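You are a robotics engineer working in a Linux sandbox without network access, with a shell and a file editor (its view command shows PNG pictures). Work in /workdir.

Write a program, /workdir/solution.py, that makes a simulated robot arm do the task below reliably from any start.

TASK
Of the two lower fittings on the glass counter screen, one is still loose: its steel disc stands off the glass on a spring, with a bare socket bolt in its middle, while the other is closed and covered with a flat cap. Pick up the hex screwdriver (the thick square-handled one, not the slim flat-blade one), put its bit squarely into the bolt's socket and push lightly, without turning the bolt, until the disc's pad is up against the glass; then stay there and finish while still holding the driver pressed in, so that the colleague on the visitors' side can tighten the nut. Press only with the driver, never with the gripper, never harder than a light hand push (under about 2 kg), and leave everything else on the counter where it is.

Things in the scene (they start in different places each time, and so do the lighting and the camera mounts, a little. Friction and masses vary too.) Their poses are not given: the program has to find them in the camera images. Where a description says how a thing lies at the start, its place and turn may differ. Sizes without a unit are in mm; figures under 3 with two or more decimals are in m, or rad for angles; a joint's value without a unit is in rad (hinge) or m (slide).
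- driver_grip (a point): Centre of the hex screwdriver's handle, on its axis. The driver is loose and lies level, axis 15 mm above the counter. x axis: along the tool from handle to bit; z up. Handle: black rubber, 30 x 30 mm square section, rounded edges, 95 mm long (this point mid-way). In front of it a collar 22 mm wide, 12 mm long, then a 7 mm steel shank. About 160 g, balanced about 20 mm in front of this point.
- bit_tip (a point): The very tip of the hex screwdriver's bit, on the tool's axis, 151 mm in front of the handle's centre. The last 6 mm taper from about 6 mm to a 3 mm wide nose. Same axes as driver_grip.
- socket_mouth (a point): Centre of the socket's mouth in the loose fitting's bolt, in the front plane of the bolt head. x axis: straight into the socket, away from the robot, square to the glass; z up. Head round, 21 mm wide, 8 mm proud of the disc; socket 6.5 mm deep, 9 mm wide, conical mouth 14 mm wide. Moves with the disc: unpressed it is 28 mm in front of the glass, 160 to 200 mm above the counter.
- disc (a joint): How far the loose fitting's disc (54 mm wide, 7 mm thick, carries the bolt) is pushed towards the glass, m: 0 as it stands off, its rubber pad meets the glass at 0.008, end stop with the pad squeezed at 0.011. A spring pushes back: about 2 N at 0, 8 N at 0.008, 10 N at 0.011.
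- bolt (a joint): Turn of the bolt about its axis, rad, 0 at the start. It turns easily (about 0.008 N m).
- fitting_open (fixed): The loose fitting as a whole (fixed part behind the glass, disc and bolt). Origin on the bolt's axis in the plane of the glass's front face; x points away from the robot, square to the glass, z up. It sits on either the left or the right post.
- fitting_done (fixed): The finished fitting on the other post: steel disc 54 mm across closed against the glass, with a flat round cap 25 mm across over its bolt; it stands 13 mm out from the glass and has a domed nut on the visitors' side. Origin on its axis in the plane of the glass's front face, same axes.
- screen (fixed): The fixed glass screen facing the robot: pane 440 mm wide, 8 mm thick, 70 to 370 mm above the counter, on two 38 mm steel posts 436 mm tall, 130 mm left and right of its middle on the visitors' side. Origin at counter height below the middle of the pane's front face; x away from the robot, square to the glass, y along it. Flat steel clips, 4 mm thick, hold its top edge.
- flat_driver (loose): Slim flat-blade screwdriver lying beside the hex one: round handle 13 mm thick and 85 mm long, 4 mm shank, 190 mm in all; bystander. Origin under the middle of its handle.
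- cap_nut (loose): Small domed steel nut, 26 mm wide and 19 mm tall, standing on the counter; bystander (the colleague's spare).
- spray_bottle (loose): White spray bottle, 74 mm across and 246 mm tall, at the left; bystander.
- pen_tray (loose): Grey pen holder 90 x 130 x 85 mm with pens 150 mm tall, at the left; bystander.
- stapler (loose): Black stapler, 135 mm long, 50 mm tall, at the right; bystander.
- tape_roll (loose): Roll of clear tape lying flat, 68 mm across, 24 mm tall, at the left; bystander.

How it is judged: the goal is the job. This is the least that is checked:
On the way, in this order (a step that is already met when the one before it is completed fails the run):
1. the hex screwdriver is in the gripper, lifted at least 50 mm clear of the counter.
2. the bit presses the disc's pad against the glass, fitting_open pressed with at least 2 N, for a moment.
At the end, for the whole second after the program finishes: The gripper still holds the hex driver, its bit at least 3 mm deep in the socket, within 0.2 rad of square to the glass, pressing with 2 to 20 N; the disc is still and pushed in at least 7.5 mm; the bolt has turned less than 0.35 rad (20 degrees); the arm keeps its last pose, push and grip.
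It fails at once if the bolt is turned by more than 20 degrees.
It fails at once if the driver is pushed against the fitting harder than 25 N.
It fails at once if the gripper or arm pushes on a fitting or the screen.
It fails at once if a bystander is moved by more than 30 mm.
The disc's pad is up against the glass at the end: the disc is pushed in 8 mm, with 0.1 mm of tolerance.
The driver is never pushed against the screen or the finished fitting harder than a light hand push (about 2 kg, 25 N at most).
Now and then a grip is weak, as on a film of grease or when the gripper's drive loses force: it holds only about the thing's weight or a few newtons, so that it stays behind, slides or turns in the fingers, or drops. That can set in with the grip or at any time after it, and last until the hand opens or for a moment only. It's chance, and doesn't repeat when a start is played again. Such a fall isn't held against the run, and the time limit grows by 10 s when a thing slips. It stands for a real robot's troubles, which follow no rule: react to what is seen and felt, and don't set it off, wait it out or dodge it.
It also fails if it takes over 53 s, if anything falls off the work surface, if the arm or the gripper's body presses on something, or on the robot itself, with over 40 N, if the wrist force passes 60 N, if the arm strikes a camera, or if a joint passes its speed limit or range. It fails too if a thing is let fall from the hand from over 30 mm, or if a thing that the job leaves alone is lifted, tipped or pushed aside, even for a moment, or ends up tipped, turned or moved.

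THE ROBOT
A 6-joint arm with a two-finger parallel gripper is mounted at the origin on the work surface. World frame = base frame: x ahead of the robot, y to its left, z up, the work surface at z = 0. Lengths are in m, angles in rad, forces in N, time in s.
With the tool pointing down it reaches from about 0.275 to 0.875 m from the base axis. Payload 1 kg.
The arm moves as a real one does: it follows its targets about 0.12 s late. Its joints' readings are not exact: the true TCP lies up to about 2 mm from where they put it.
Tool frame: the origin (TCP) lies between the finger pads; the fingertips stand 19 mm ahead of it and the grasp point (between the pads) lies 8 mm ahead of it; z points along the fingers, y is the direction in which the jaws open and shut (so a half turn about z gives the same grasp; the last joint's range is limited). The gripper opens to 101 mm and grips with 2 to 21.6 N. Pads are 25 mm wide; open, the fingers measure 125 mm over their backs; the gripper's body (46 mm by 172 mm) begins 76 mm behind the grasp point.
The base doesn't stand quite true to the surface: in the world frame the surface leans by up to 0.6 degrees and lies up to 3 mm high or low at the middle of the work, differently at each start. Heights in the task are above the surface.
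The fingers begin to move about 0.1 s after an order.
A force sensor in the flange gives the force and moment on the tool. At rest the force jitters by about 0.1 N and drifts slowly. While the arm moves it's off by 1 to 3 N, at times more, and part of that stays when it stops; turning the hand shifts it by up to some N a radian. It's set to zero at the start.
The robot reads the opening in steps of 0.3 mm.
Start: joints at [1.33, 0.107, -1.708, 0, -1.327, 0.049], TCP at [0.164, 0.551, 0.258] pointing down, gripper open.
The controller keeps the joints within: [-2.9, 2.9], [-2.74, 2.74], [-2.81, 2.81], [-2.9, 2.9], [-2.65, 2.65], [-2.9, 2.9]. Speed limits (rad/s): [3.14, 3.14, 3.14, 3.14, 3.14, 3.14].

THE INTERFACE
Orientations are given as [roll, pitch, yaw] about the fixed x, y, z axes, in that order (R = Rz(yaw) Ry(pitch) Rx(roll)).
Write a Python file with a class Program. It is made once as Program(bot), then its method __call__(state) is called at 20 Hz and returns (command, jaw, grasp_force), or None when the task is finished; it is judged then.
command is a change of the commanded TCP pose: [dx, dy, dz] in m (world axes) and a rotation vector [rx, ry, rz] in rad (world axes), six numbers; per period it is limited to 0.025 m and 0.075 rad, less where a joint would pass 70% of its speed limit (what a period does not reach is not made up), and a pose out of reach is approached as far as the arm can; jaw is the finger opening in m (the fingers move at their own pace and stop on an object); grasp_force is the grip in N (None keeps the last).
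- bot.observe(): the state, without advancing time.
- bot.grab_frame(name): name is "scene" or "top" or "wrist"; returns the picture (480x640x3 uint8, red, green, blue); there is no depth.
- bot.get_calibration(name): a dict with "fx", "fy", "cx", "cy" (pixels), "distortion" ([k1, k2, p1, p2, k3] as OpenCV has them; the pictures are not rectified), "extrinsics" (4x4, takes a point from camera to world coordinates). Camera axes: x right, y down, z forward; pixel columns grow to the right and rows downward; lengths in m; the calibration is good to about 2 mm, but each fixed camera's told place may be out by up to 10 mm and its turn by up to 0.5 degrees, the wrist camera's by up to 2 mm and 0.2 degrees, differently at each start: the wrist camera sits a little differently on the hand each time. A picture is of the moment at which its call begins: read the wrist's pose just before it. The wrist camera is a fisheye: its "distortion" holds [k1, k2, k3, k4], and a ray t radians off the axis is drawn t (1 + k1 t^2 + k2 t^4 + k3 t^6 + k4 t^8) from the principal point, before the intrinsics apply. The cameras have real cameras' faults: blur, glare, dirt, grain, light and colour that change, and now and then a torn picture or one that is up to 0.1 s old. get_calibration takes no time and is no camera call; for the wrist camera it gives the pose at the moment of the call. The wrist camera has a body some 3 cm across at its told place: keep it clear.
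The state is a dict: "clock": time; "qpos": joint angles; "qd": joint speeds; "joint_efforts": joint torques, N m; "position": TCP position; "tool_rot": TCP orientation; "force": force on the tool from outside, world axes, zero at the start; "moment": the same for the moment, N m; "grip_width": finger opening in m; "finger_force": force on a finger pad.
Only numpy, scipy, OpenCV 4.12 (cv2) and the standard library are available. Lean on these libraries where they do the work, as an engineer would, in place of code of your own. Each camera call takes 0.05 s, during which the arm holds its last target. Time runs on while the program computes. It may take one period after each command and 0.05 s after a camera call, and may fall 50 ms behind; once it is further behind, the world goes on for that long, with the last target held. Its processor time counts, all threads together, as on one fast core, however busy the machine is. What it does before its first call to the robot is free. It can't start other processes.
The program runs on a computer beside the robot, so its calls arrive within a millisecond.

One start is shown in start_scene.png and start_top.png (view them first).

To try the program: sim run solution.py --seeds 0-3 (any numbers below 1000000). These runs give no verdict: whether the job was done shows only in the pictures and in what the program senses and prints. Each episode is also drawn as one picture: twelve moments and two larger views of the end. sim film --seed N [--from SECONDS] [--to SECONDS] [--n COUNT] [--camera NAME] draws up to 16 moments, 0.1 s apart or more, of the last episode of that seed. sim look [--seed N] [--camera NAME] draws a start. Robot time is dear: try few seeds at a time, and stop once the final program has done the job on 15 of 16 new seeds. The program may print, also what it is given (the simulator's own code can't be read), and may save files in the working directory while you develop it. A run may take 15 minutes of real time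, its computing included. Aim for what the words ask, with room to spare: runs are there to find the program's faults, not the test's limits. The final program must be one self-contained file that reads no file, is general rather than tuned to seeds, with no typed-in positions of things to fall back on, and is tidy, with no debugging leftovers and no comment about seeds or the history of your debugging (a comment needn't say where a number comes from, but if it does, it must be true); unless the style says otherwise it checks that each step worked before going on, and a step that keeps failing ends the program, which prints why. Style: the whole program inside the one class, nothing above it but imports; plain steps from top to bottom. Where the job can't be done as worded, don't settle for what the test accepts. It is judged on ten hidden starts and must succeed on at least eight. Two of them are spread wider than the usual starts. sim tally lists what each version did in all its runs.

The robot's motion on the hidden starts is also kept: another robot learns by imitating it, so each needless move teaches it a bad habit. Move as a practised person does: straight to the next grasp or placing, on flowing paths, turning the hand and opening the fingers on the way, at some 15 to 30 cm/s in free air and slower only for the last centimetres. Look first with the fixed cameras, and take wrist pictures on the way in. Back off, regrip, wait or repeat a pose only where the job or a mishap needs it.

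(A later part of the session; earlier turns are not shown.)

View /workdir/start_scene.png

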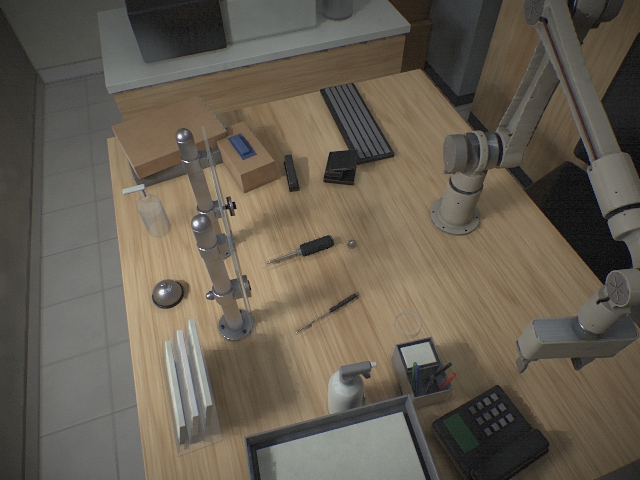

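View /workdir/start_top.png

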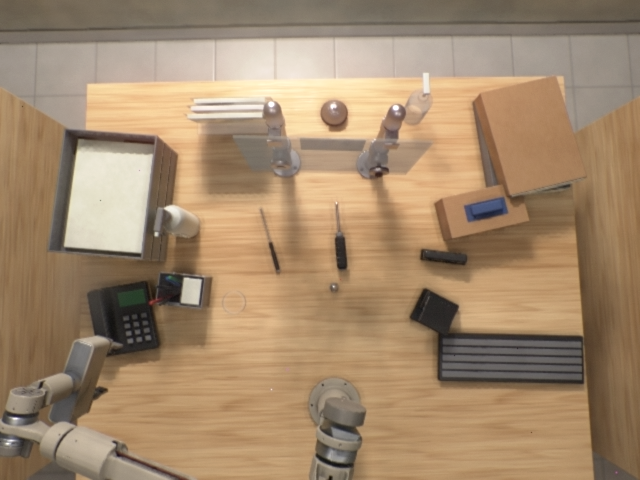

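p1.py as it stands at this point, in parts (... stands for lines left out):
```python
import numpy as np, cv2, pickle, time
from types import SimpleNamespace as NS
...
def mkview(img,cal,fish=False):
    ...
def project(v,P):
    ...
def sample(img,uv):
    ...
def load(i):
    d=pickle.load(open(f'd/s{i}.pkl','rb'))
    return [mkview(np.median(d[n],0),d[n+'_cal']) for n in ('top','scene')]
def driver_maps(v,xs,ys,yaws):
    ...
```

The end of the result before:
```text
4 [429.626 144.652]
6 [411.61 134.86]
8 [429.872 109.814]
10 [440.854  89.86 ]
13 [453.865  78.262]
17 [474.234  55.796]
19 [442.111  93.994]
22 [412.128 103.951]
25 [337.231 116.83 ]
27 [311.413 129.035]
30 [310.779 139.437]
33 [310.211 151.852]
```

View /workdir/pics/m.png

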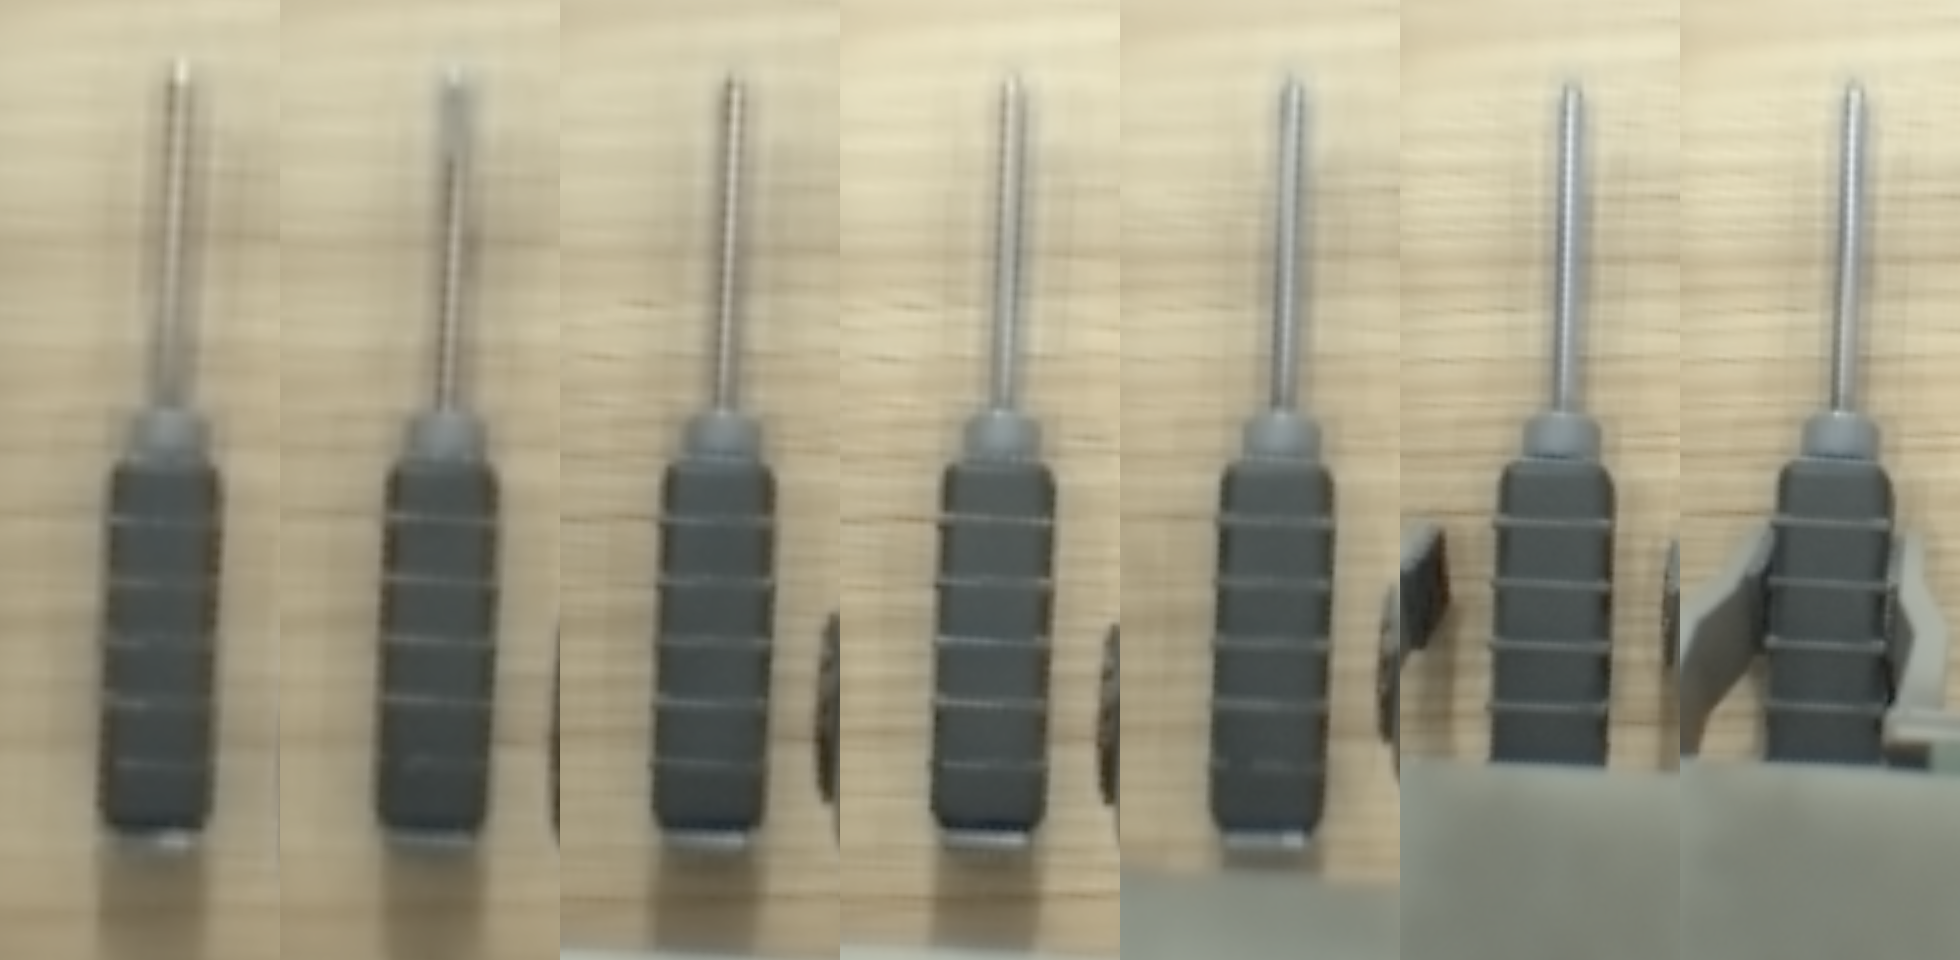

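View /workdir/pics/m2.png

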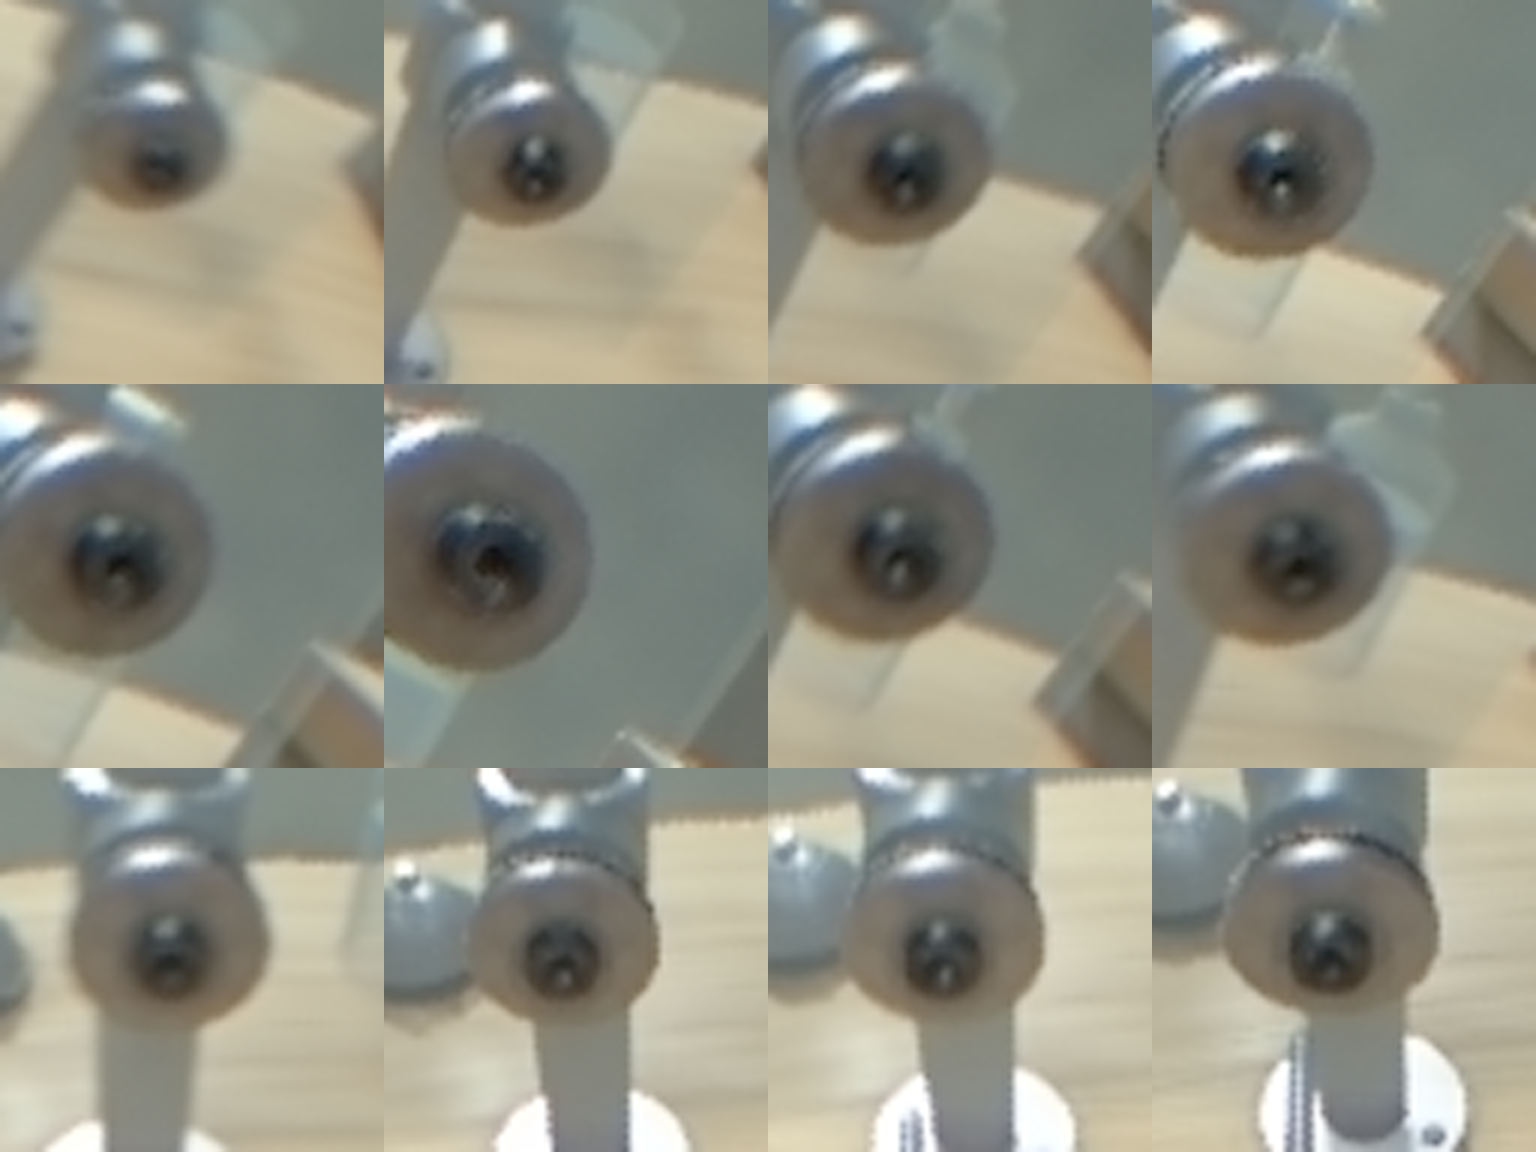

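```bash
cd /workdir; cat > solution.py <<'E'
"""Pick up the hex screwdriver and hold the screen's loose fitting pressed against the glass."""
from types import SimpleNamespace

import cv2
import numpy as np
from scipy.interpolate import BSpline
from scipy.ndimage import maximum_filter
from scipy.optimize import least_squares
from scipy.spatial.transform import Rotation


class Program:
    """Poses are 4x4 matrices. The steps are generators that yield one command per period."""

    TIP = np.array([0.151, 0.0, 0.0, 1.0])   # the bit's tip in the driver's frame
    AXIS_HEIGHT = 0.015                      # of the lying driver
    BALANCE = 0.020                          # balance point, ahead of the handle's centre
    POST_SIDE, POST_BACK = 0.130, 0.048      # the posts from the middle of the pane's front face
    MOUTH_OUT = 0.028                        # the unpressed socket's mouth from the glass
    STANDOFF = 0.010                         # the push starts this far in front of the mouth
    OPENING, GRIP = 0.058, 21.6
    PUSH = 12.5                              # N, a little more than the spring gives at its end stop
    TRIES = 5

    def __init__(self, bot):
        cv2.setNumThreads(1)
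        self.bot = bot
        self.steps = self.run()
        self.jaw = self.OPENING
        self.forces = []

    def __call__(self, state):
        self.state = state
        self.forces.append(np.array(state["force"]))
        return next(self.steps, None)

    # ------------------------------------------------------------------ the job

    def run(self):
        for _ in range(self.TRIES):
            views = [self.picture("top"), self.picture("scene")]
            trouble = self.find_screen(views) or self.find_driver(views, self.AXIS_HEIGHT)
            if not trouble:
                break
        else:
            print("Giving up:", trouble)
            return
        self.state = self.bot.observe()
        self.target = self.hand()

        for _ in range(self.TRIES):
            trouble = yield from self.pick_up()
            if not trouble:
                trouble = yield from self.carry_to_socket()
            if not trouble:
                trouble = yield from self.press()
            if not trouble:
                print("Holding the disc against the glass.")
                return
            print("Trouble:", trouble)
            trouble = (yield from self.recover()) or trouble
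            if self.driver is None:
                break
        print("Giving up:", trouble)

    def pick_up(self):
        """Fly to the handle, correcting the aim from wrist pictures, and close on it."""
        self.plan_grip()
        self.driver_guess, self.driver_edges = self.driver, []
        self.jaw = self.OPENING
        self.look_ahead()
        trouble = yield from self.glide(self.reach_path(self.driver @ self.grip), 0.04,
                                        aim=lambda: self.driver @ self.grip, look=self.look_ahead,
                                        check=self.check_reach)
        if trouble:
            return trouble
        for _ in range(10):
            if np.linalg.norm((self.hand() - self.target)[:3, 3]) < 0.002:
                break
            yield self.command(self.target)
        if not self.driver_edges:
            return "the wrist camera does not see the driver"

        self.jaw = 0.0
        for _ in range(20):
            yield self.command(self.target)
            if self.state["finger_force"] > 0.8 * self.GRIP:
                break
        if not self.holding() or self.state["finger_force"] < 0.5 * self.GRIP:
            return "the fingers have no firm hold on the handle"
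        self.measure_hold()

    def carry_to_socket(self):
        """Lift the driver and bring its bit onto the bolt's axis, just short of the mouth."""
        self.choose_side()
        trouble = yield from self.glide(self.carry_path(self.hand(), self.held), 0.015,
                                        aim=lambda: self.hand_at(-self.STANDOFF, self.held),
                                        look=self.look_carrying, check=self.check_hold)
        for _ in range(12):
            if trouble or self.socket_confirmed():
                return trouble
            self.look_carrying()
            yield self.command(self.hand_at(-self.STANDOFF, self.held), 0.003)
            trouble = self.check_hold()
        return "the socket is not seen clearly"

    def press(self):
        """Feed the bit in, giving way to side forces, until the disc rests on its end stop."""
        axes = self.screen[:3, :3]
        depth, give, steady = -self.STANDOFF, np.zeros(2), 0
        zero = np.mean(self.forces[-4:], axis=0)
        start = then = looked = self.state["clock"]
        while self.state["clock"] - start < 10.0:
            now = self.state["clock"]
            step, then = np.clip(now - then, 0.05, 0.1), now
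            reached = self.bit_offset()[0]
            if reached < -0.004:
                zero = np.mean(self.forces[-5:], axis=0)
            force = (np.mean(self.forces[-2:], axis=0) - zero) @ axes
            push = -force[0]

            trouble = self.check_hold()
            if trouble:
                return trouble
            if push > 7.0 and reached < 0.009:
                return "the bit is stuck outside the socket"
            if reached > 0.026:
                return "the bit meets no resistance"
            steady = steady + 1 if abs(push - self.PUSH) < 1.2 else 0
            if steady >= 6:
                return self.check_seated()

            speed = np.clip(0.0010 * (self.PUSH - push), -0.004, 0.012)
            if push < 3.0:
                speed = 0.014
            depth += speed * step
            if reached > -0.002:
                side = force[1:] - np.clip(force[1:], -1.0, 1.0)
                give = np.clip(give + 0.0015 * side * step, -0.005, 0.005)
            if now - looked > 0.2:
                looked = now
                self.look_carrying(socket=reached < -0.004)
            goal = self.hand_at(depth, self.held_at_first if reached > 0 else self.held)
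            if reached <= 0:
                self.held_at_first = self.held
            goal[:3, 3] += axes[:, 1:] @ give
            yield self.command(goal, 0.002)
        return "the push does not settle"

    def recover(self):
        """Draw back, put the driver down if it is still held, let go and find it again."""
        if self.holding() and self.hand()[2, 3] > self.driver[2, 3] + 0.04:
            level = self.grasped.copy()
            level[:3, 3] += level[:3, 0] * self.slid
            home = self.driver @ np.linalg.inv(level)
            zero = np.mean(self.forces[-4:], axis=0)[2]
            yield from self.glide(self.return_path(home, level), 0.03, check=lambda: (
                not self.holding() or self.state["force"][2] - zero > 8.0))
        self.jaw = self.OPENING
        for _ in range(10):
            yield self.command(self.target)
        height = self.driver[2, 3]
        for _ in range(3):
            trouble = self.find_driver([self.picture(n) for n in ("top", "scene", "wrist")], height)
            if not trouble:
                return
            clear = self.target.copy()
            clear[2, 3] = min(clear[2, 3] + 0.10, 0.30)
            yield from self.glide(np.array([self.target, clear]), 0.05)
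        self.driver = None
        return trouble

    # ------------------------------------------------------------------ checks

    def holding(self):
        return 0.026 < self.state["grip_width"] < 0.036 and self.jaw == 0.0

    def check_reach(self):
        if np.linalg.norm(self.forces[-1] - np.median(self.forces[-12:], axis=0)) > 12.0:
            return "the hand touched something on its way"

    def check_hold(self):
        if not self.holding():
            return "the driver is out of the fingers"
        if abs(self.slid) > 0.008 or abs(self.dipped) > 0.010:
            return "the driver slips in the fingers"

    def socket_confirmed(self):
        return sum(self.state["clock"] - e.clock < 1.5 for e in self.socket_edges) >= 3

    def check_seated(self):
        return None

    # ------------------------------------------------------------------ poses and paths

    @staticmethod
    def pose(position=(0, 0, 0), angles=(0, 0, 0)):
        matrix = np.eye(4)
        matrix[:3, :3], matrix[:3, 3] = Rotation.from_euler("xyz", angles).as_matrix(), position
        return matrix

    @staticmethod
    def apply(poses, points):
        return points @ np.swapaxes(poses[..., :3, :3], -1, -2) + poses[..., None, :3, 3]

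    @staticmethod
    def grid(*axes):
        return np.stack(np.meshgrid(*axes, indexing="ij"), -1).reshape(-1, len(axes))

    @staticmethod
    def unit(vectors):
        return vectors / (np.linalg.norm(vectors, axis=-1, keepdims=True) + 1e-12)

    @staticmethod
    def between(start, end):
        """The shift and the rotation vector, in world axes, that take one pose to another."""
        turn = Rotation.from_matrix(end[..., :3, :3] @ np.swapaxes(start[..., :3, :3], -1, -2))
        return np.concatenate([(end - start)[..., :3, 3], turn.as_rotvec()], -1)

    @staticmethod
    def moved(pose, change):
        result = pose.copy()
        result[:3, :3] = Rotation.from_rotvec(change[3:]).as_matrix() @ pose[:3, :3]
        result[:3, 3] += change[:3]
        return result

    def hand(self):
        return self.pose(self.state["position"], self.state["tool_rot"])

    def hand_at(self, depth, held):
        """The hand's pose with the bit on the bolt's axis, `depth` past the unpressed mouth."""
        # Far out to the left the hand rolls inwards, which keeps its body off the tall things there.
        roll = np.clip(5.0 * ((self.mouth_guess @ [-0.2, 0, 0, 1])[1] - 0.21), 0.0, 0.35)
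        return self.mouth @ self.pose((depth - self.TIP[0], 0, 0), (roll, 0, 0)) @ np.linalg.inv(held)

    def bit_offset(self):
        """The bit's tip in the frame of the unpressed mouth."""
        return (np.linalg.inv(self.mouth) @ self.hand() @ self.held @ self.TIP)[:3]

    def spline(self, points, degree, start, end, turning):
        """Poses along a spline, turning from `start` to `end` within the given share of the way."""
        inner = np.linspace(0, 1, len(points) - degree + 1)
        u = np.linspace(0, 1, 80)
        share = np.clip((u - turning[0]) / (turning[1] - turning[0]), 0, 1)
        angles = Rotation.from_matrix([start[:3, :3], end[:3, :3]]).as_euler("xyz")
        turn = angles[1] - angles[0]
        turn[0] = (turn[0] + np.pi) % (2 * np.pi) - np.pi
        path = np.tile(np.eye(4), (len(u), 1, 1))
        path[:, :3, 3] = BSpline(np.r_[[0] * degree, inner, [1] * degree], np.array(points), degree)(u)
        path[:, :3, :3] = Rotation.from_euler(
            "xyz", angles[0] + np.outer(share ** 2 * (3 - 2 * share), turn)).as_matrix()
        return path

    def reach_path(self, goal):
        """An arc that stays above the bystanders and comes down along the fingers' direction."""
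        start = self.target
        way = self.between(start, goal)
        across, along = abs(way[:3] @ goal[:3, 1]), np.linalg.norm(way[:2])
        rise = np.clip(6 * across + 2 * along + 0.5 * abs(way[5]) - 0.10, 0.0, 0.21)
        above = goal[:3, 3] - rise * goal[:3, 2]
        via = start[:3, 3] + np.clip(3 * start[2, 3] - 0.2, 0.0, 0.6) * (above - start[:3, 3])
        via[2] = max(start[2, 3], above[2]) if rise > 0.1 else max(via[2], above[2])
        return self.spline([start[:3, 3], via, above, goal[:3, 3]], 3, start, goal, (0.0, 0.7))

    def tip_corners(self, tip):
        """Corners of the tip's way from the counter to the socket, out from under the glass first."""
        x, y, z = (np.linalg.inv(self.mouth) @ np.r_[tip, 1])[:3]
        back = min(x, -0.05)
        corners = [(x, y, z), (x, y, z + 0.03), (back, y, z + 0.05 + 0.2 * (back + 0.05) * -1),
                   (0.5 * (back - 0.055), 0.15 * y, -0.01), (-0.05, 0, 0), (-self.STANDOFF, 0, 0)]
        return self.apply(self.mouth, np.array(corners))

    def carry_path(self, start, held):
        to_tip = held @ self.pose(self.TIP[:3])
        first, last = start @ to_tip, self.hand_at(-self.STANDOFF, held) @ to_tip
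        return self.spline(self.tip_corners(first[:3, 3]), 2, first, last, (0.2, 0.75)) @ np.linalg.inv(to_tip)

    def return_path(self, home, held):
        """The carry in reverse, joined from wherever the hand is."""
        path = self.carry_path(home, held)
        gaps = self.between(path, self.target)
        nearest = max(np.linalg.norm(gaps[:, :3], axis=1).argmin(), 1)
        fade = np.clip(1 - np.arange(nearest + 1) / min(nearest, 40), 0, 1)
        return np.array([self.moved(p, f * gaps[nearest]) for p, f in zip(path[nearest::-1], fade)])

    def plan_grip(self):
        """Choose the hand's lean and its place on the handle that leave room for the whole job."""
        best = np.inf
        for lean, ahead in self.grid(np.arange(0.0, 0.81, 0.1), self.BALANCE - 0.015 * np.arange(4)):
            grip = self.pose((ahead, 0, 0.005), (np.pi, -lean, 0)) @ self.pose((0, 0, -0.008))
            cost = abs(lean - 0.4) + 15 * (self.BALANCE - ahead)
            if cost < best:
                goal = self.driver @ grip
                cost += self.awkwardness(np.concatenate(
                    [self.reach_path(goal)[31::4], self.carry_path(goal, np.linalg.inv(grip))[::4]]))
            if cost < best:
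                best, self.grip = cost, grip

    def awkwardness(self, path):
        """Penalty for a path that brings the hand near the screen or the arm near its limits."""
        body = self.grid([-0.023, 0.023], np.linspace(-0.086, 0.086, 7), [-0.068, -0.10, -0.14])
        camera = self.grid([0.063, 0.093], [0.005, 0.035], [-0.114, -0.144])
        fingers = self.grid([0.013], [-0.042, 0.042], [0.0, -0.035])
        points = self.apply(np.linalg.inv(self.screen) @ path, np.vstack([body, camera, fingers]))
        points[..., 1] = np.abs(points[..., 1])
        gap = np.inf
        for low, high in (((0, 0, 0.07), (0.07, 0.22, 0.44)), ((-0.028, 0.10, 0.13), (0, 0.16, 0.23))):
            gap = min(gap, np.linalg.norm(points - np.clip(points, low, high), axis=-1).min())

        # The arm: shoulder 0.265 high, links of 0.410 and 0.547, wrist 0.283 behind the TCP.
        wrist = path[:, :3, 3] - 0.283 * path[:, :3, 2] - (0, 0, 0.265)
        span = np.linalg.norm(wrist, axis=1)
        slope = np.arcsin(wrist[:, 2] / span) - np.arccos(
            np.clip((0.547 ** 2 + span ** 2 - 0.410 ** 2) / (2 * 0.547 * span), -1, 1))
        forearm = np.c_[self.unit(wrist[:, :2]) * np.cos(slope)[:, None], np.sin(slope)]
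        bend = np.arccos(np.sum(forearm * path[:, :3, 2], axis=1).clip(-1, 1))
        return (60 * max(0.030 - gap, 0) + 30 * max(0.245 - span.min(), 0) + 5 * max(0.22 - bend.min(), 0))

    # ------------------------------------------------------------------ motion

    def command(self, goal, limit=0.025):
        change = self.between(self.target, goal)
        change /= max(1.0, np.linalg.norm(change[:3]) / limit, np.linalg.norm(change[3:]) / 0.075)
        self.target = self.moved(self.target, change)
        return change, self.jaw, self.GRIP

    def glide(self, path, end_speed, aim=None, look=None, check=None):
        """Follow a path smoothly, bending its end to `aim()`. Returns what `check()` objects to."""
        steps = self.between(path[:-1], path[1:])
        lengths = np.maximum(np.linalg.norm(steps[:, :3], axis=1), 0.3 * np.linalg.norm(steps[:, 3:], axis=1))
        covered = np.r_[0, np.cumsum(lengths + 1e-6)]
        done, speed, bend = 0.0, 0.0, np.zeros(6)
        then = looked = self.bot.observe()["clock"]
        while True:
            if look and self.state["clock"] - looked > 0.19 and covered[-1] - done < 0.35:
                looked = self.state["clock"]
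                look()
            trouble = check and check()
            if trouble:
                return trouble
            now = self.bot.observe()["clock"]
            step, then = np.clip(now - then, 0.05, 0.1), now
            left = covered[-1] - done
            speed = min(speed + 0.6 * step, 0.30 if left > 0.35 else 0.24, end_speed + 2.2 * left)
            done = min(done + speed * step, covered[-1])
            wanted = self.between(path[-1], aim()) if aim else bend
            bend = bend + (wanted * min(1.0, 1.5 * done / covered[-1]) - bend) * step / 0.2
            index = min(np.searchsorted(covered, done, side="right") - 1, len(steps) - 1)
            share = (done - covered[index]) / (covered[index + 1] - covered[index])
            yield self.command(self.moved(self.moved(path[index], share * steps[index]), bend))
            if done == covered[-1] and np.linalg.norm((wanted - bend)[:3]) < 0.001:
                return None

    # ------------------------------------------------------------------ pictures

    def picture(self, name):
        state, told = self.bot.observe(), self.bot.get_calibration(name)
        view = SimpleNamespace(
            wrist=name == "wrist", clock=state["clock"], pose=np.array(told["extrinsics"]),
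            hand=self.pose(state["position"], state["tool_rot"]), lens=np.array(told["distortion"], float),
            matrix=np.array([[told["fx"], 0, told["cx"]], [0, told["fy"], told["cy"]], [0, 0, 1]]))
        image = self.bot.grab_frame(name)
        if not view.wrist:
            a, b, c = image, self.bot.grab_frame(name), self.bot.grab_frame(name)
            median = np.maximum(np.minimum(a, b), np.minimum(np.maximum(a, b), c))
            image = cv2.undistort(median, view.matrix, view.lens)
        view.image = image.astype(np.float32)
        view.grey = cv2.GaussianBlur(cv2.cvtColor(view.image, cv2.COLOR_RGB2GRAY), (0, 0), 0.7)
        view.slope = cv2.merge([cv2.Sobel(view.grey, -1, *d, scale=0.125) for d in ((1, 0), (0, 1))])
        return view

    @staticmethod
    def project(view, points):
        local = (points - view.pose[:3, 3]) @ view.pose[:3, :3]
        flat = local[..., :2] / np.maximum(local[..., 2:], 1e-4)
        if view.wrist:
            return cv2.fisheye.distortPoints(flat.reshape(-1, 1, 2), view.matrix, view.lens).reshape(flat.shape)
        return flat * np.diag(view.matrix)[:2] + view.matrix[:2, 2]

    @staticmethod
    def sample(image, pixels):
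        rows = pixels.astype(np.float32).reshape(len(pixels), -1, 2)
        values = cv2.remap(image, rows, None, cv2.INTER_LINEAR, borderMode=cv2.BORDER_REPLICATE)
        return values.reshape(pixels.shape[:-1] + image.shape[2:])

    # ------------------------------------------------------------------ the screen, from the fixed cameras

    def find_screen(self, views):
        """Find the pair of posts, then the pane on them. Each camera has its own small offset."""
        cell, turns = 0.004, np.arange(-0.6, 0.6, 0.025)
        xs, ys = np.arange(0.46, 0.90, cell), np.arange(-0.36, 0.36, cell)
        pairs = []
        for view in views:
            image = cv2.GaussianBlur(view.image, (0, 0), 0.9)
            tones = cv2.transform(image, np.array([[0.2, 0.2, 0.2], [1.0, 0.0, -1.0]]))
            slopes = np.dstack([cv2.Sobel(tones, -1, *d, scale=0.125) for d in ((1, 0), (0, 1))])
            size = np.linalg.norm(slopes, axis=2)
            view.outlines = slopes / (size + 0.5 * cv2.blur(size, (31, 31)) + 0.3)[..., None]
            posts = self.outline_match(view, *self.post_outline(view, self.grid(xs, ys, [0.0])))
            posts = posts.reshape(len(xs), len(ys)).astype(np.float32)
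            pairs.append(np.array([sum(
                cv2.warpAffine(posts, np.array([[1, 0, s * np.cos(a)], [0, 1, -s * np.sin(a)]]), posts.shape[::-1])
                for s in (self.POST_SIDE / cell, -self.POST_SIDE / cell)) for a in turns]))
        agreed = sum(maximum_filter(p, (3, 7, 7)) + 0.1 * p for p in pairs)
        peak = np.array(np.unravel_index(agreed.argmax(), agreed.shape))

        found, weights, self.left_vote = [], [], 0.0
        for view, pair in zip(views, pairs):
            low = np.maximum(peak - (2, 4, 4), 0)
            near = pair[low[0]:peak[0] + 3, low[1]:peak[1] + 5, low[2]:peak[2] + 5]
            a, i, j = low + np.unravel_index(near.argmax(), near.shape)
            screen = self.pose((xs[i], ys[j], 0), (0, 0, turns[a])) @ self.pose((-self.POST_BACK, 0, 0))
            found.append((*screen[:2, 3], turns[a]))
            weights.append(max(near.max(), 0.01) ** 2)
            self.left_vote += np.log(self.bolt_shade(view, screen, -1) / self.bolt_shade(view, screen, 1))
        if max(weights) < 0.35 ** 2:
            return "the screen's posts are not seen"
        x, y, turn = np.average(found, axis=0, weights=weights)
        self.screen = self.pose((x, y, 0), (0, 0, turn))
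        self.side = None
        self.choose_side()

    def post_outline(self, view, feet):
        """Points and directions on the outline (sides, dome, flange) of a post at each of `feet`."""
        feet, up = feet[:, None].astype(np.float32), np.float32([0, 0, 1])
        ray = self.unit(feet + 0.417 * up - view.pose[:3, 3].astype(np.float32))
        side = self.unit(np.cross(ray, up))
        far = np.cross(side, ray)
        rise = np.linspace(0.05, 0.41, 9, dtype=np.float32)[:, None] * up
        arc = np.linspace(0, np.pi, 9, dtype=np.float32)[:, None]
        ring = np.float32([(np.cos(a), np.sin(a), 0) for a in np.arange(16) * np.pi / 8])
        points = [feet + rise + 0.019 * side, feet + rise - 0.019 * side,
                  feet + 0.417 * up + 0.019 * (np.cos(arc) * side + np.sin(arc) * far),
                  feet + 0.045 * ring + 0.004 * up]
        along = [up, up, np.cos(arc) * far - np.sin(arc) * side, np.cross(up, ring)]
        return np.hstack(points), np.hstack([np.broadcast_to(a, p.shape) for a, p in zip(along, points)])

    def outline_match(self, view, points, along):
        pixels = self.project(view, points)
        along = self.unit(self.project(view, points + 0.002 * along) - pixels)
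        slopes = self.sample(view.outlines, pixels)
        dx, dy, u, v = slopes[..., :2], slopes[..., 2:], along[..., :1], along[..., 1:]
        return ((dx * v - dy * u) ** 2 - (dx * u + dy * v) ** 2).sum(-1).mean(-1)

    def bolt_shade(self, view, screen, side):
        """The darkest tone where a bare black bolt would be, as a share of the tone around it."""
        box = self.grid(np.linspace(-0.03, -0.018, 4), side * self.POST_SIDE + np.linspace(-0.008, 0.008, 5),
                        np.linspace(0.155, 0.205, 8))
        pixels = self.project(view, self.apply(screen, box))
        around = cv2.getRectSubPix(view.grey, (40, 40), tuple(pixels.mean(0)))
        return (self.sample(view.grey, pixels).min() + 1) / (np.median(around) + 1)

    def choose_side(self):
        side = 1 if self.left_vote > 0 else -1
        if side != self.side:
            self.side, self.socket_edges = side, []
            self.mouth = self.screen @ self.pose((-self.MOUTH_OUT, side * self.POST_SIDE, 0.18))
            self.mouth_guess = self.mouth

    # ------------------------------------------------------------------ the driver on the counter

    def find_driver(self, views, height):
        """Take the best-fitting dark handle with a shank, preferring one that the cameras agree on."""
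        seen = [self.driver_candidates(view) for view in views]
        best = 0.0
        for candidate in np.vstack(seen):
            same = [c[(np.hypot(*(c[:, :2] - candidate[:2]).T) < 0.035)
                      & (np.cos(c[:, 2] - candidate[2]) > 0.96)] for c in seen]
            same = np.array([c[c[:, 3].argmax()] for c in same if len(c)])
            if same[:, 3].sum() > best:
                best, weights = same[:, 3].sum(), same[:, 3] ** 2
                x, y = np.average(same[:, :2], axis=0, weights=weights)
                turn = np.angle(np.sum(weights * np.exp(1j * same[:, 2])))
        if best < 0.9:
            return "the hex driver is not seen"
        self.driver = self.pose((x, y, height), (0, 0, turn))

    def driver_candidates(self, view):
        """Rows of x, y, turn and score, from the picture laid flat on the counter."""
        cell, corner = 0.003, np.array([0.15, -0.5])
        xs, ys = np.arange(corner[0], 0.8, cell), np.arange(corner[1], 0.5, cell)
        places = self.grid(xs, ys, [self.AXIS_HEIGHT]).reshape(len(xs), len(ys), 3)
        colours = self.sample(view.image, self.project(view, places))
        wood = cv2.GaussianBlur(colours[..., 0] - 0.6 * colours[..., 2], (0, 0), 0.6)
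        parts = [self.grid(np.linspace(-0.039, 0.039, 7), [-0.0105, 0, 0.0105]),
                 np.vstack([self.grid(np.linspace(-0.04, 0.04, 6), [-0.03, 0.03]),
                            self.grid([-0.065], [-0.012, -0.004, 0.004, 0.012]),
                            self.grid([0.072], [-0.018, -0.013, 0.013, 0.018])]),
                 *(self.grid(np.linspace(0.072, 0.14, 8), [y]) for y in (0.0, -0.011, 0.011))]
        probes, cuts = np.vstack(parts) @ [1, 1j], np.cumsum([len(p) for p in parts[:-1]])

        def best_of(poses, shank_weight):
            spots = ((poses[:, :2] - corner) @ [1, 1j])[:, None] + np.exp(1j * poses[:, 2:]) * probes
            handle, around, shank, left, right = np.split(
                self.sample(wood, np.dstack([spots.imag, spots.real]) / cell), cuts, 1)
            contrast = around.mean(1) - handle.mean(1)
            scores = (contrast / np.sqrt(contrast ** 2 + 4 * handle.var(1) + 2 * around.var(1) + 25)) ** 3
            line = np.tanh((np.minimum(left, right) - shank) / (0.15 * np.abs(contrast[:, None]) + 2))
            scores += shank_weight * line.mean(1)
            return np.r_[poses[scores.argmax()], scores.max()]

        blobs = cv2.GaussianBlur(wood, (0, 0), 14) - cv2.GaussianBlur(wood, (0, 0), 6)
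        peaks = np.argwhere((blobs == cv2.dilate(blobs, np.ones((5, 5), np.uint8))) & (blobs > 0))
        peaks = peaks[np.argsort(-blobs[tuple(peaks.T)])[:40]]
        coarse = self.grid(*[np.linspace(-0.016, 0.016, 5)] * 2, np.arange(32) * np.pi / 16)
        fine = self.grid(*[np.linspace(-0.009, 0.009, 7)] * 2, np.linspace(-0.24, 0.24, 13))
        handles = sorted((best_of(coarse + (*(corner + p * cell), 0), 0.0) for p in peaks), key=lambda h: -h[3])
        return np.array([best_of(best_of(h[:3] + (0, 0, flip) + fine, 0.4)[:3] + 0.4 * fine, 0.4)
                         for h in handles[:8] for flip in (0, np.pi)]).reshape(-1, 4)

    # ------------------------------------------------------------------ outlines in the wrist picture

    def handle_outline(self, eye, front_only=False):
        """Points on the handle's outline seen from `eye`, their directions, outward normals and signs."""
        x, y = np.eye(3)[:2]
        stations = np.linspace(0.037, 0.042, 3) if front_only else np.linspace(-0.04, 0.04, 8)
        edges = [((s, 0, 0), x, side * y) for s in stations for side in (-1, 1)]
        edges += [((0.0435 * end, s, 0), y, end * x) for s in np.linspace(-0.009, 0.009, 6)
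                  for end in ((1,) if front_only else (-1, 1))]
        centre, along, out = map(np.array, zip(*edges))
        normal = self.unit(np.cross(along, centre + (0, 0, 0.011) - eye))
        normal *= np.sign(np.sum(normal * out, axis=1, keepdims=True))
        points = centre + 0.011 * (out * y + np.sign(normal) * (0, 0, 1)) + 0.004 * normal
        front = out[:, 0] > 0
        points[front] = centre[front] + (0.004, 0, 0.012)
        return points, along, normal, np.ones(len(points))

    def socket_outline(self, eye):
        """The same for the black bolt head and the far half of the disc's rim (sign 0: either way)."""
        angles = (np.arange(32) + 0.5) * np.pi / 16
        out = np.c_[0 * angles, np.cos(angles), np.sin(angles)]
        near = out @ self.unit(eye) > 0
        head = 0.0105 * out + np.outer(np.where(near, 0.008, 0.0005), (1, 0, 0))
        rim = 0.027 * out[~near] + (0.0095, 0, 0)
        out = np.vstack([out, out[~near]])
        return np.vstack([head, rim]), np.cross((1, 0, 0), out), out, np.r_[np.ones(32), np.zeros(len(rim))]

    def trace(self, view, poses, outline, reach):
        """Match an outline at the best of `poses`, shifted by up to `reach` pixels, and measure its edges.

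        Each edge found is kept as a model point and the plane through the camera in which it lies.
        """
        best = SimpleNamespace(score=-np.inf)
        shifts = self.grid(*[np.arange(-reach, reach + 1.0)] * 2)
        for pose in poses:
            points, along, out, signs = outline((np.linalg.inv(pose) @ view.pose)[:3, 3])
            local = self.apply(np.linalg.inv(view.hand) @ pose, points)
            shown = 0.078 - local[:, 0] < 0.82 * (local[:, 2] + 0.129)   # not behind the gripper's body
            pixels, ahead, outside = self.project(
                view, self.apply(pose, np.array([points, points + 0.001 * along, points + 0.001 * out])))
            shown &= np.all((pixels > 4) & (pixels < (636, 476)), axis=1)
            if shown.mean() < 0.6:
                continue
            normals = self.unit(ahead - pixels)[:, ::-1] * (1, -1)
            normals *= np.sign(np.sum(normals * (outside - pixels), axis=1, keepdims=True))
            points, pixels, normals, signs = points[shown], pixels[shown], normals[shown], signs[shown]
            spots = pixels + shifts[:, None]
            slopes = np.sum(self.sample(view.slope, spots) * normals, -1)
            slopes = np.tanh(slopes / (0.15 * self.sample(view.grey, spots) + 2))
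            scores = np.where(signs, slopes, np.abs(slopes)).mean(1)
            if scores.max() > best.score:
                best = SimpleNamespace(score=scores.max(), pose=pose, points=points, normals=normals,
                                       signs=signs, pixels=spots[scores.argmax()])
        if best.score < 0.25:
            return None

        offsets = np.arange(-2.0, 2.01, 0.5)
        spots = best.pixels[:, None] + offsets[:, None] * best.normals[:, None]
        slopes = np.sum(self.sample(view.slope, spots) * best.normals[:, None], -1)
        slopes = np.where(best.signs[:, None], slopes, np.abs(slopes))
        top = slopes.argmax(1)
        keep = (top > 0) & (top < len(offsets) - 1) & (slopes.max(1) > 1.5)
        if keep.mean() < 0.5:
            return None
        weights = np.clip(slopes - 0.6 * slopes.max(1, keepdims=True), 0, None)[keep]
        normals = best.normals[keep]
        pixels = best.pixels[keep] + normals * (weights @ offsets / weights.sum(1))[:, None]
        ends = np.array([pixels, pixels + normals[:, ::-1] * (1, -1), pixels + normals])
        rays = cv2.fisheye.undistortPoints(ends.reshape(-1, 1, 2), view.matrix, view.lens).reshape(3, -1, 2)
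        rays = self.unit(np.dstack([rays, np.ones(rays.shape[:2])])) @ view.pose[:3, :3].T
        planes = self.unit(np.cross(rays[0], rays[1]))
        distance = np.linalg.norm(self.apply(best.pose, best.points[keep]) - view.pose[:3, 3], axis=1)
        planes /= (np.sum(planes * rays[2], axis=1) * distance)[:, None]   # now in pixels per metre
        return SimpleNamespace(points=best.points[keep], planes=planes, eye=view.pose[:3, 3],
                               clock=view.clock, score=best.score, pose=best.pose, pixels=pixels)

    def fit(self, traces, start, prior, spread):
        """The pose that best explains the traces. Pictures from near the latest place count most."""
        points = np.vstack([t.points for t in traces])
        planes = np.vstack([t.planes / (0.5 + 3.0 * np.linalg.norm(t.eye - traces[-1].eye)) for t in traces])
        eyes = np.vstack([np.tile(t.eye, (len(t.points), 1)) for t in traces])
        spread = np.array(spread)
        free = spread > 0

        def pose_of(values):
            change = np.zeros(6)
            change[free] = values * spread[free]
            return prior @ self.pose(change[:3], change[3:])

        def errors(values):
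            return np.r_[np.sum(planes * (self.apply(pose_of(values), points) - eyes), axis=1), 2 * values]

        first = self.between(np.eye(4), np.linalg.inv(prior) @ start)[free] / spread[free]
        rough = least_squares(errors, first, loss="soft_l1", max_nfev=6).x
        return pose_of(least_squares(errors, rough, loss="cauchy", max_nfev=8).x)

    def look_ahead(self):
        """On the way to the handle: refine the driver's pose and the socket's place."""
        view = self.picture("wrist")
        if np.linalg.norm((view.hand - self.driver)[:3, 3]) > 0.30:
            return
        lost = len(self.driver_edges) < 3
        turns = np.linspace(-0.12, 0.12, 5) if lost else [0.0]
        trace = self.trace(view, [self.driver @ self.pose(angles=(0, 0, a)) for a in turns],
                           self.handle_outline, 12 if lost else 3)
        if trace:
            self.driver_edges.append(trace)
            self.driver = self.fit(self.driver_edges, self.driver, self.driver_guess,
                                   (0.03, 0.03, 0.003, 0, 0, 0.2))
        self.look_at_socket(view)

    def look_at_socket(self, view):
        eye = (np.linalg.inv(self.mouth) @ view.pose)[:3, 3]
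        if np.linalg.norm(eye) > 0.45 or self.unit(eye)[0] > -0.4:
            return
        trace = self.trace(view, [self.mouth], self.socket_outline, 18 if len(self.socket_edges) < 3 else 8)
        if trace:
            self.socket_edges.append(trace)
            self.mouth = self.fit(self.socket_edges, self.mouth, self.mouth_guess, (0.03, 0.03, 0.04, 0, 0, 0))

    # ------------------------------------------------------------------ the driver in the hand

    def measure_hold(self):
        """The driver's pose in the hand: as it lay, but squared and centred by the pads."""
        lying = np.linalg.inv(self.hand()) @ self.driver
        squared = np.linalg.inv(self.grip)
        squared[[0, 2], 3] = lying[[0, 2], 3]
        view = self.picture("wrist")
        trace = self.trace(view, [view.hand @ squared], lambda eye: self.handle_outline(eye, True), 3)
        if trace:
            guess = view.hand @ squared
            squared = np.linalg.inv(view.hand) @ self.fit([trace], guess, guess, (0.004, 0.006, 0, 0, 0, 0))
        self.grasped = self.held = self.held_at_first = squared
        self.slid = self.dipped = 0.0

    def look_carrying(self, socket=True):
        view = self.picture("wrist")
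        if socket:
            self.look_at_socket(view)
E
cat > dev.py <<'E'
import pickle, os, time, numpy as np, sys
_ns={}
exec(open('/workdir/solution.py').read(),_ns)
np.set_printoptions(precision=1,suppress=True,linewidth=200)
class Rec:
    def __init__(s,bot): s.b=bot; s.frames=[]; s.owner=None
    def observe(s): s.st=s.b.observe(); return s.st
    def get_calibration(s,n): s.cal=s.b.get_calibration(n); return s.cal
    def grab_frame(s,n):
        im=s.b.grab_frame(n); o=s.owner
        s.frames.append(dict(name=n,st=s.st,cal=s.cal,im=im,phase=o.phase,**{k:getattr(o,k,None) for k in('driver','mouth','held','grasped')})); return im
class Program(_ns['Program']):
    def __init__(s,bot):
        s.phase='start'; r=Rec(bot); r.owner=s; super().__init__(r); s.log=[]
    def wrap(name):
        def f(s,*a):
            s.phase=name; t=s.state['clock']
            r=yield from getattr(_ns['Program'],name)(s,*a)
            e=''
            if name=='pick_up': e='drv %s d %s n%d lean %.1f ahead %.0f'%(s.driver[:3,3]*1e3,(s.driver-s.driver_guess)[:3,3]*1e3,len(s.driver_edges),np.arcsin(s.grip[0,2]),(s.grip@[0,0,.008,1])[0]*1e3)+(' held %s'%((np.linalg.inv(s.held)-s.grip)[:3,3]*1e3) if not r else '')
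            if name=='carry_to_socket': e='mouth %s d %s n%d'%(s.mouth[:3,3]*1e3,(s.mouth-s.mouth_guess)[:3,3]*1e3,len(s.socket_edges))
            if name=='press': e='bit %s slid %.1f dip %.1f'%(s.bit_offset()*1e3,s.slid*1e3,s.dipped*1e3)
            print('%s %.1f-%.1f %s %s'%(name,t,s.state['clock'],e,r or ''))
            return r
        return f
    pick_up=wrap('pick_up');carry_to_socket=wrap('carry_to_socket');press=wrap('press');recover=wrap('recover')
    def __call__(s,st):
        r=super().__call__(st)
        s.log.append(dict(st=st,phase=s.phase,cmd=r,**{k:getattr(s,k,None) for k in('target','mouth','held','screen','slid','dipped')}))
        if r is None or st['clock']>50 and len(s.log)%20==0:
            import hashlib
            name='d/r_%s.pkl'%hashlib.md5(s.bot.frames[0]['im'].tobytes()).hexdigest()[:6]
            pickle.dump((s.log,s.bot.frames),open(name,'wb'));print('LOG',name)
        return r
E
cat > go.sh <<'E'
#!/bin/bash
sim run ${2:-dev.py} --seeds $1 > out.txt 2>&1
python3 - <<'P'
import re,os
seed=None
for l in open('out.txt'):
    m=re.match(r'seed (\d+):',l)
    if m: seed=m[1]
    m=re.search(r'LOG (\S+)',l)
    if m:
        if os.path.exists(m[1]): os.rename(m[1],f'd/run{seed}.pkl')
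    elif 'printed:' not in l: print(l.rstrip().replace('(forces smoothed over 0.04 s; joint_speed as a share of its limit)',''))
P
E
chmod +x go.sh
cat > off.py <<'E'
import pickle,numpy as np,cv2,time
from solution import Program
np.set_printoptions(precision=3,suppress=True,linewidth=200)
class Fake:
    def __init__(s,d): s.d=d;s.k=0
    def observe(s): return s.d['st']
    def get_calibration(s,n): return s.d[n+'_cal']
    def grab_frame(s,n): s.k+=1;return s.d[n][s.k%3]
def view(f):
    p=Program(Fake({'st':f['st'],f['name']+'_cal':f['cal'],f['name']:[f['im']]*3}));return p.picture(f['name'])
if __name__=='__main__':
  for i in range(16):
    d=pickle.load(open(f'd/s{i}.pkl','rb'));p=Program(Fake(d));p.state=d['st'];t=time.time()
    V=[p.picture('top'),p.picture('scene')];r=p.find_screen(V),p.find_driver(V,.015);t1=time.time();p.target=p.hand();p.plan_grip()
    g=p.driver@p.grip
    print(i,r,p.screen[:2,3],'%.2f'%p.left_vote,p.driver[:2,3],'lean %.1f ahead %.3f'%(np.arcsin(p.grip[0,2]),(p.grip@[0,0,.008,1])[0]),'awk %.2f %.2f'%(p.awkwardness(p.reach_path(g)),p.awkwardness(p.carry_path(g,np.linalg.inv(p.grip)))),'t %.2f %.2f'%(t1-t,time.time()-t1))
  log,ims=pickle.load(open('d/ex1.pkl','rb'))
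  d=pickle.load(open(f'd/s4.pkl','rb'));p=Program(Fake(d));p.state=d['st']
  V=[p.picture('top'),p.picture('scene')];r=p.find_screen(V),p.find_driver(V,.015);p.driver_guess=p.driver;p.driver_edges=[]
  for tag,st,cal,im in ims:
    p.bot=Fake({'st':st,'wrist_cal':cal,'wrist':[im]*3});t=time.time()
    if tag in('fly','desc','hover','desc2','at'): p.look_ahead()
    else: p.look_carrying()
    print(tag,p.driver[:3,3]*1e3,len(p.driver_edges),[round(e.score,2) for e in p.driver_edges[-1:]],p.mouth[:3,3]*1e3,len(p.socket_edges),[round(e.score,2) for e in p.socket_edges[-1:]],'%.3f'%(time.time()-t))
E
OMP_NUM_THREADS=1 python3 off.py
```

```text
0 (None, None) [0.657 0.068] -2.37 [0.4   0.279] lean 0.4 ahead 0.020 awk 0.00 0.00 t 0.60 0.01
1 (None, None) [0.649 0.076] 0.35 [ 0.476 -0.221] lean 0.4 ahead 0.020 awk 0.00 0.00 t 0.52 0.01
2 (None, None) [ 0.686 -0.029] 2.59 [0.48  0.112] lean 0.4 ahead 0.020 awk 0.00 0.00 t 0.48 0.01
3 (None, None) [0.632 0.039] 1.94 [0.455 0.216] lean 0.4 ahead 0.020 awk 0.00 0.00 t 0.50 0.01
4 (None, None) [0.662 0.042] -2.64 [0.418 0.105] lean 0.4 ahead 0.020 awk 0.00 0.00 t 0.51 0.01
5 (None, None) [ 0.536 -0.029] 1.85 [0.41  0.186] lean 0.4 ahead 0.020 awk 0.00 0.00 t 0.49 0.01
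6 (None, None) [ 0.667 -0.084] 2.35 [ 0.444 -0.212] lean 0.4 ahead 0.020 awk 0.00 0.00 t 0.52 0.01
7 (None, None) [ 0.672 -0.04 ] -2.11 [ 0.52  -0.002] lean 0.4 ahead 0.020 awk 0.00 0.00 t 0.51 0.01
8 (None, None) [0.681 0.032] -1.44 [0.414 0.181] lean 0.4 ahead 0.020 awk 0.00 0.00 t 0.49 0.01
9 (None, None) [0.69  0.001] -2.61 [ 0.532 -0.252] lean 0.4 ahead 0.020 awk 0.00 0.00 t 0.49 0.01
10 (None, None) [ 0.639 -0.004] -2.26 [0.428 0.136] lean 0.4 ahead 0.020 awk 0.00 0.00 t 0.53 0.01
11 (None, None) [ 0.687 -0.053] -1.39 [ 0.423 -0.141] lean 0.4 ahead 0.020 awk 0.00 0.00 t 0.48 0.01
12 (None, None) [0.576 0.096] -2.01 [0.381 0.206] lean 0.4 ahead 0.020 awk 0.00 0.00 t 0.52 0.01
13 (None, None) [0.617 0.114] 2.11 [0.456 0.138] lean 0.4 ahead 0.020 awk 0.00 0.00 t 0.51 0.01
14 (None, None) [ 0.646 -0.056] 2.89 [0.415 0.149] lean 0.4 ahead 0.020 awk 0.00 0.00 t 0.50 0.01
15 (None, None) [0.571 0.066] -2.06 [ 0.478 -0.132] lean 0.4 ahead -0.025 awk 0.16 0.76 t 0.57 0.04
fly [418.41  105.431  15.   ] 0 [] [618.487 -83.51  180.   ] 0 [] 0.001
fly [418.41  105.431  15.   ] 0 [] [618.487 -83.51  180.   ] 0 [] 0.001
fly [418.41  105.431  15.   ] 0 [] [618.487 -83.51  180.   ] 0 [] 0.001
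fly [418.41  105.431  15.   ] 1 [np.float64(0.77)] [618.487 -83.51  180.   ] 0 [] 0.010
fly [418.41  105.431  15.   ] 2 [np.float64(0.74)] [618.487 -83.51  180.   ] 1 [np.float64(0.66)] 0.014
desc [418.41  105.431  15.   ] 3 [np.float64(0.85)] [618.487 -83.51  180.   ] 2 [np.float64(0.81)] 0.014
desc [418.41  105.431  15.   ] 4 [np.float64(0.57)] [618.487 -83.51  180.   ] 3 [np.float64(0.68)] 0.010
desc [418.41  105.431  15.   ] 5 [np.float64(0.66)] [618.487 -83.51  180.   ] 4 [np.float64(0.8)] 0.008
desc [418.41  105.431  15.   ] 6 [np.float64(0.8)] [618.487 -83.51  180.   ] 5 [np.float64(0.66)] 0.007
desc [418.41  105.431  15.   ] 7 [np.float64(0.76)] [618.487 -83.51  180.   ] 6 [np.float64(0.6)] 0.008
hover [418.41  105.431  15.   ] 8 [np.float64(0.72)] [618.487 -83.51  180.   ] 7 [np.float64(0.47)] 0.008
desc2 [418.41  105.431  15.   ] 9 [np.float64(0.74)] [618.487 -83.51  180.   ] 8 [np.float64(0.5)] 0.008
desc2 [418.41  105.431  15.   ] 10 [np.float64(0.73)] [618.487 -83.51  180.   ] 9 [np.float64(0.47)] 0.007
desc2 [418.41  105.431  15.   ] 11 [np.float64(0.7)] [618.487 -83.51  180.   ] 10 [np.float64(0.37)] 0.007
desc2 [418.41  105.431  15.   ] 11 [np.float64(0.7)] [618.487 -83.51  180.   ] 11 [np.float64(0.33)] 0.005
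desc2 [418.41  105.431  15.   ] 11 [np.float64(0.7)] [618.487 -83.51  180.   ] 12 [np.float64(0.3)] 0.005
at [418.41  105.431  15.   ] 11 [np.float64(0.7)] [618.488 -83.51  180.   ] 13 [np.float64(0.28)] 0.009
closed [418.41  105.431  15.   ] 11 [np.float64(0.7)] [620.692 -80.481 177.882] 14 [np.float64(0.3)] 0.009
lift [418.41  105.431  15.   ] 11 [np.float64(0.7)] [626.595 -76.112 174.208] 15 [np.float64(0.49)] 0.009
lift [418.41  105.431  15.   ] 11 [np.float64(0.7)] [626.55  -76.115 174.141] 16 [np.float64(0.59)] 0.010
carry [418.41  105.431  15.   ] 11 [np.float64(0.7)] [626.455 -76.114 174.101] 17 [np.float64(0.75)] 0.011
carry [418.41  105.431  15.   ] 11 [np.float64(0.7)] [626.509 -76.324 174.087] 18 [np.float64(0.64)] 0.009
carry [418.41  105.431  15.   ] 11 [np.float64(0.7)] [627.243 -77.13  173.785] 19 [np.float64(0.69)] 0.009
carry [418.41  105.431  15.   ] 11 [np.float64(0.7)] [630.482 -79.918 171.875] 20 [np.float64(0.72)] 0.009
carry [418.41  105.431  15.   ] 11 [np.float64(0.7)] [630.783 -80.305 171.575] 21 [np.float64(0.69)] 0.009
carry [418.41  105.431  15.   ] 11 [np.float64(0.7)] [630.807 -80.458 171.452] 22 [np.float64(0.63)] 0.009
carry [418.41  105.431  15.   ] 11 [np.float64(0.7)] [630.551 -80.386 171.421] 23 [np.float64(0.63)] 0.009
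stand [418.41  105.431  15.   ] 11 [np.float64(0.7)] [630.218 -80.226 171.445] 24 [np.float64(0.73)] 0.009
appr [418.41  105.431  15.   ] 11 [np.float64(0.7)] [629.87  -80.072 171.44 ] 25 [np.float64(0.66)] 0.010
appr [418.41  105.431  15.   ] 11 [np.float64(0.7)] [629.583 -80.    171.382] 26 [np.float64(0.64)] 0.010
appr [418.41  105.431  15.   ] 11 [np.float64(0.7)] [629.219 -79.853 171.398] 27 [np.float64(0.66)] 0.010
appr [418.41  105.431  15.   ] 11 [np.float64(0.7)] [628.808 -79.738 171.388] 28 [np.float64(0.72)] 0.010
appr [418.41  105.431  15.   ] 11 [np.float64(0.7)] [628.544 -79.729 171.341] 29 [np.float64(0.68)] 0.010
near [418.41  105.431  15.   ] 11 [np.float64(0.7)] [628.233 -79.724 171.293] 30 [np.float64(0.67)] 0.010
```

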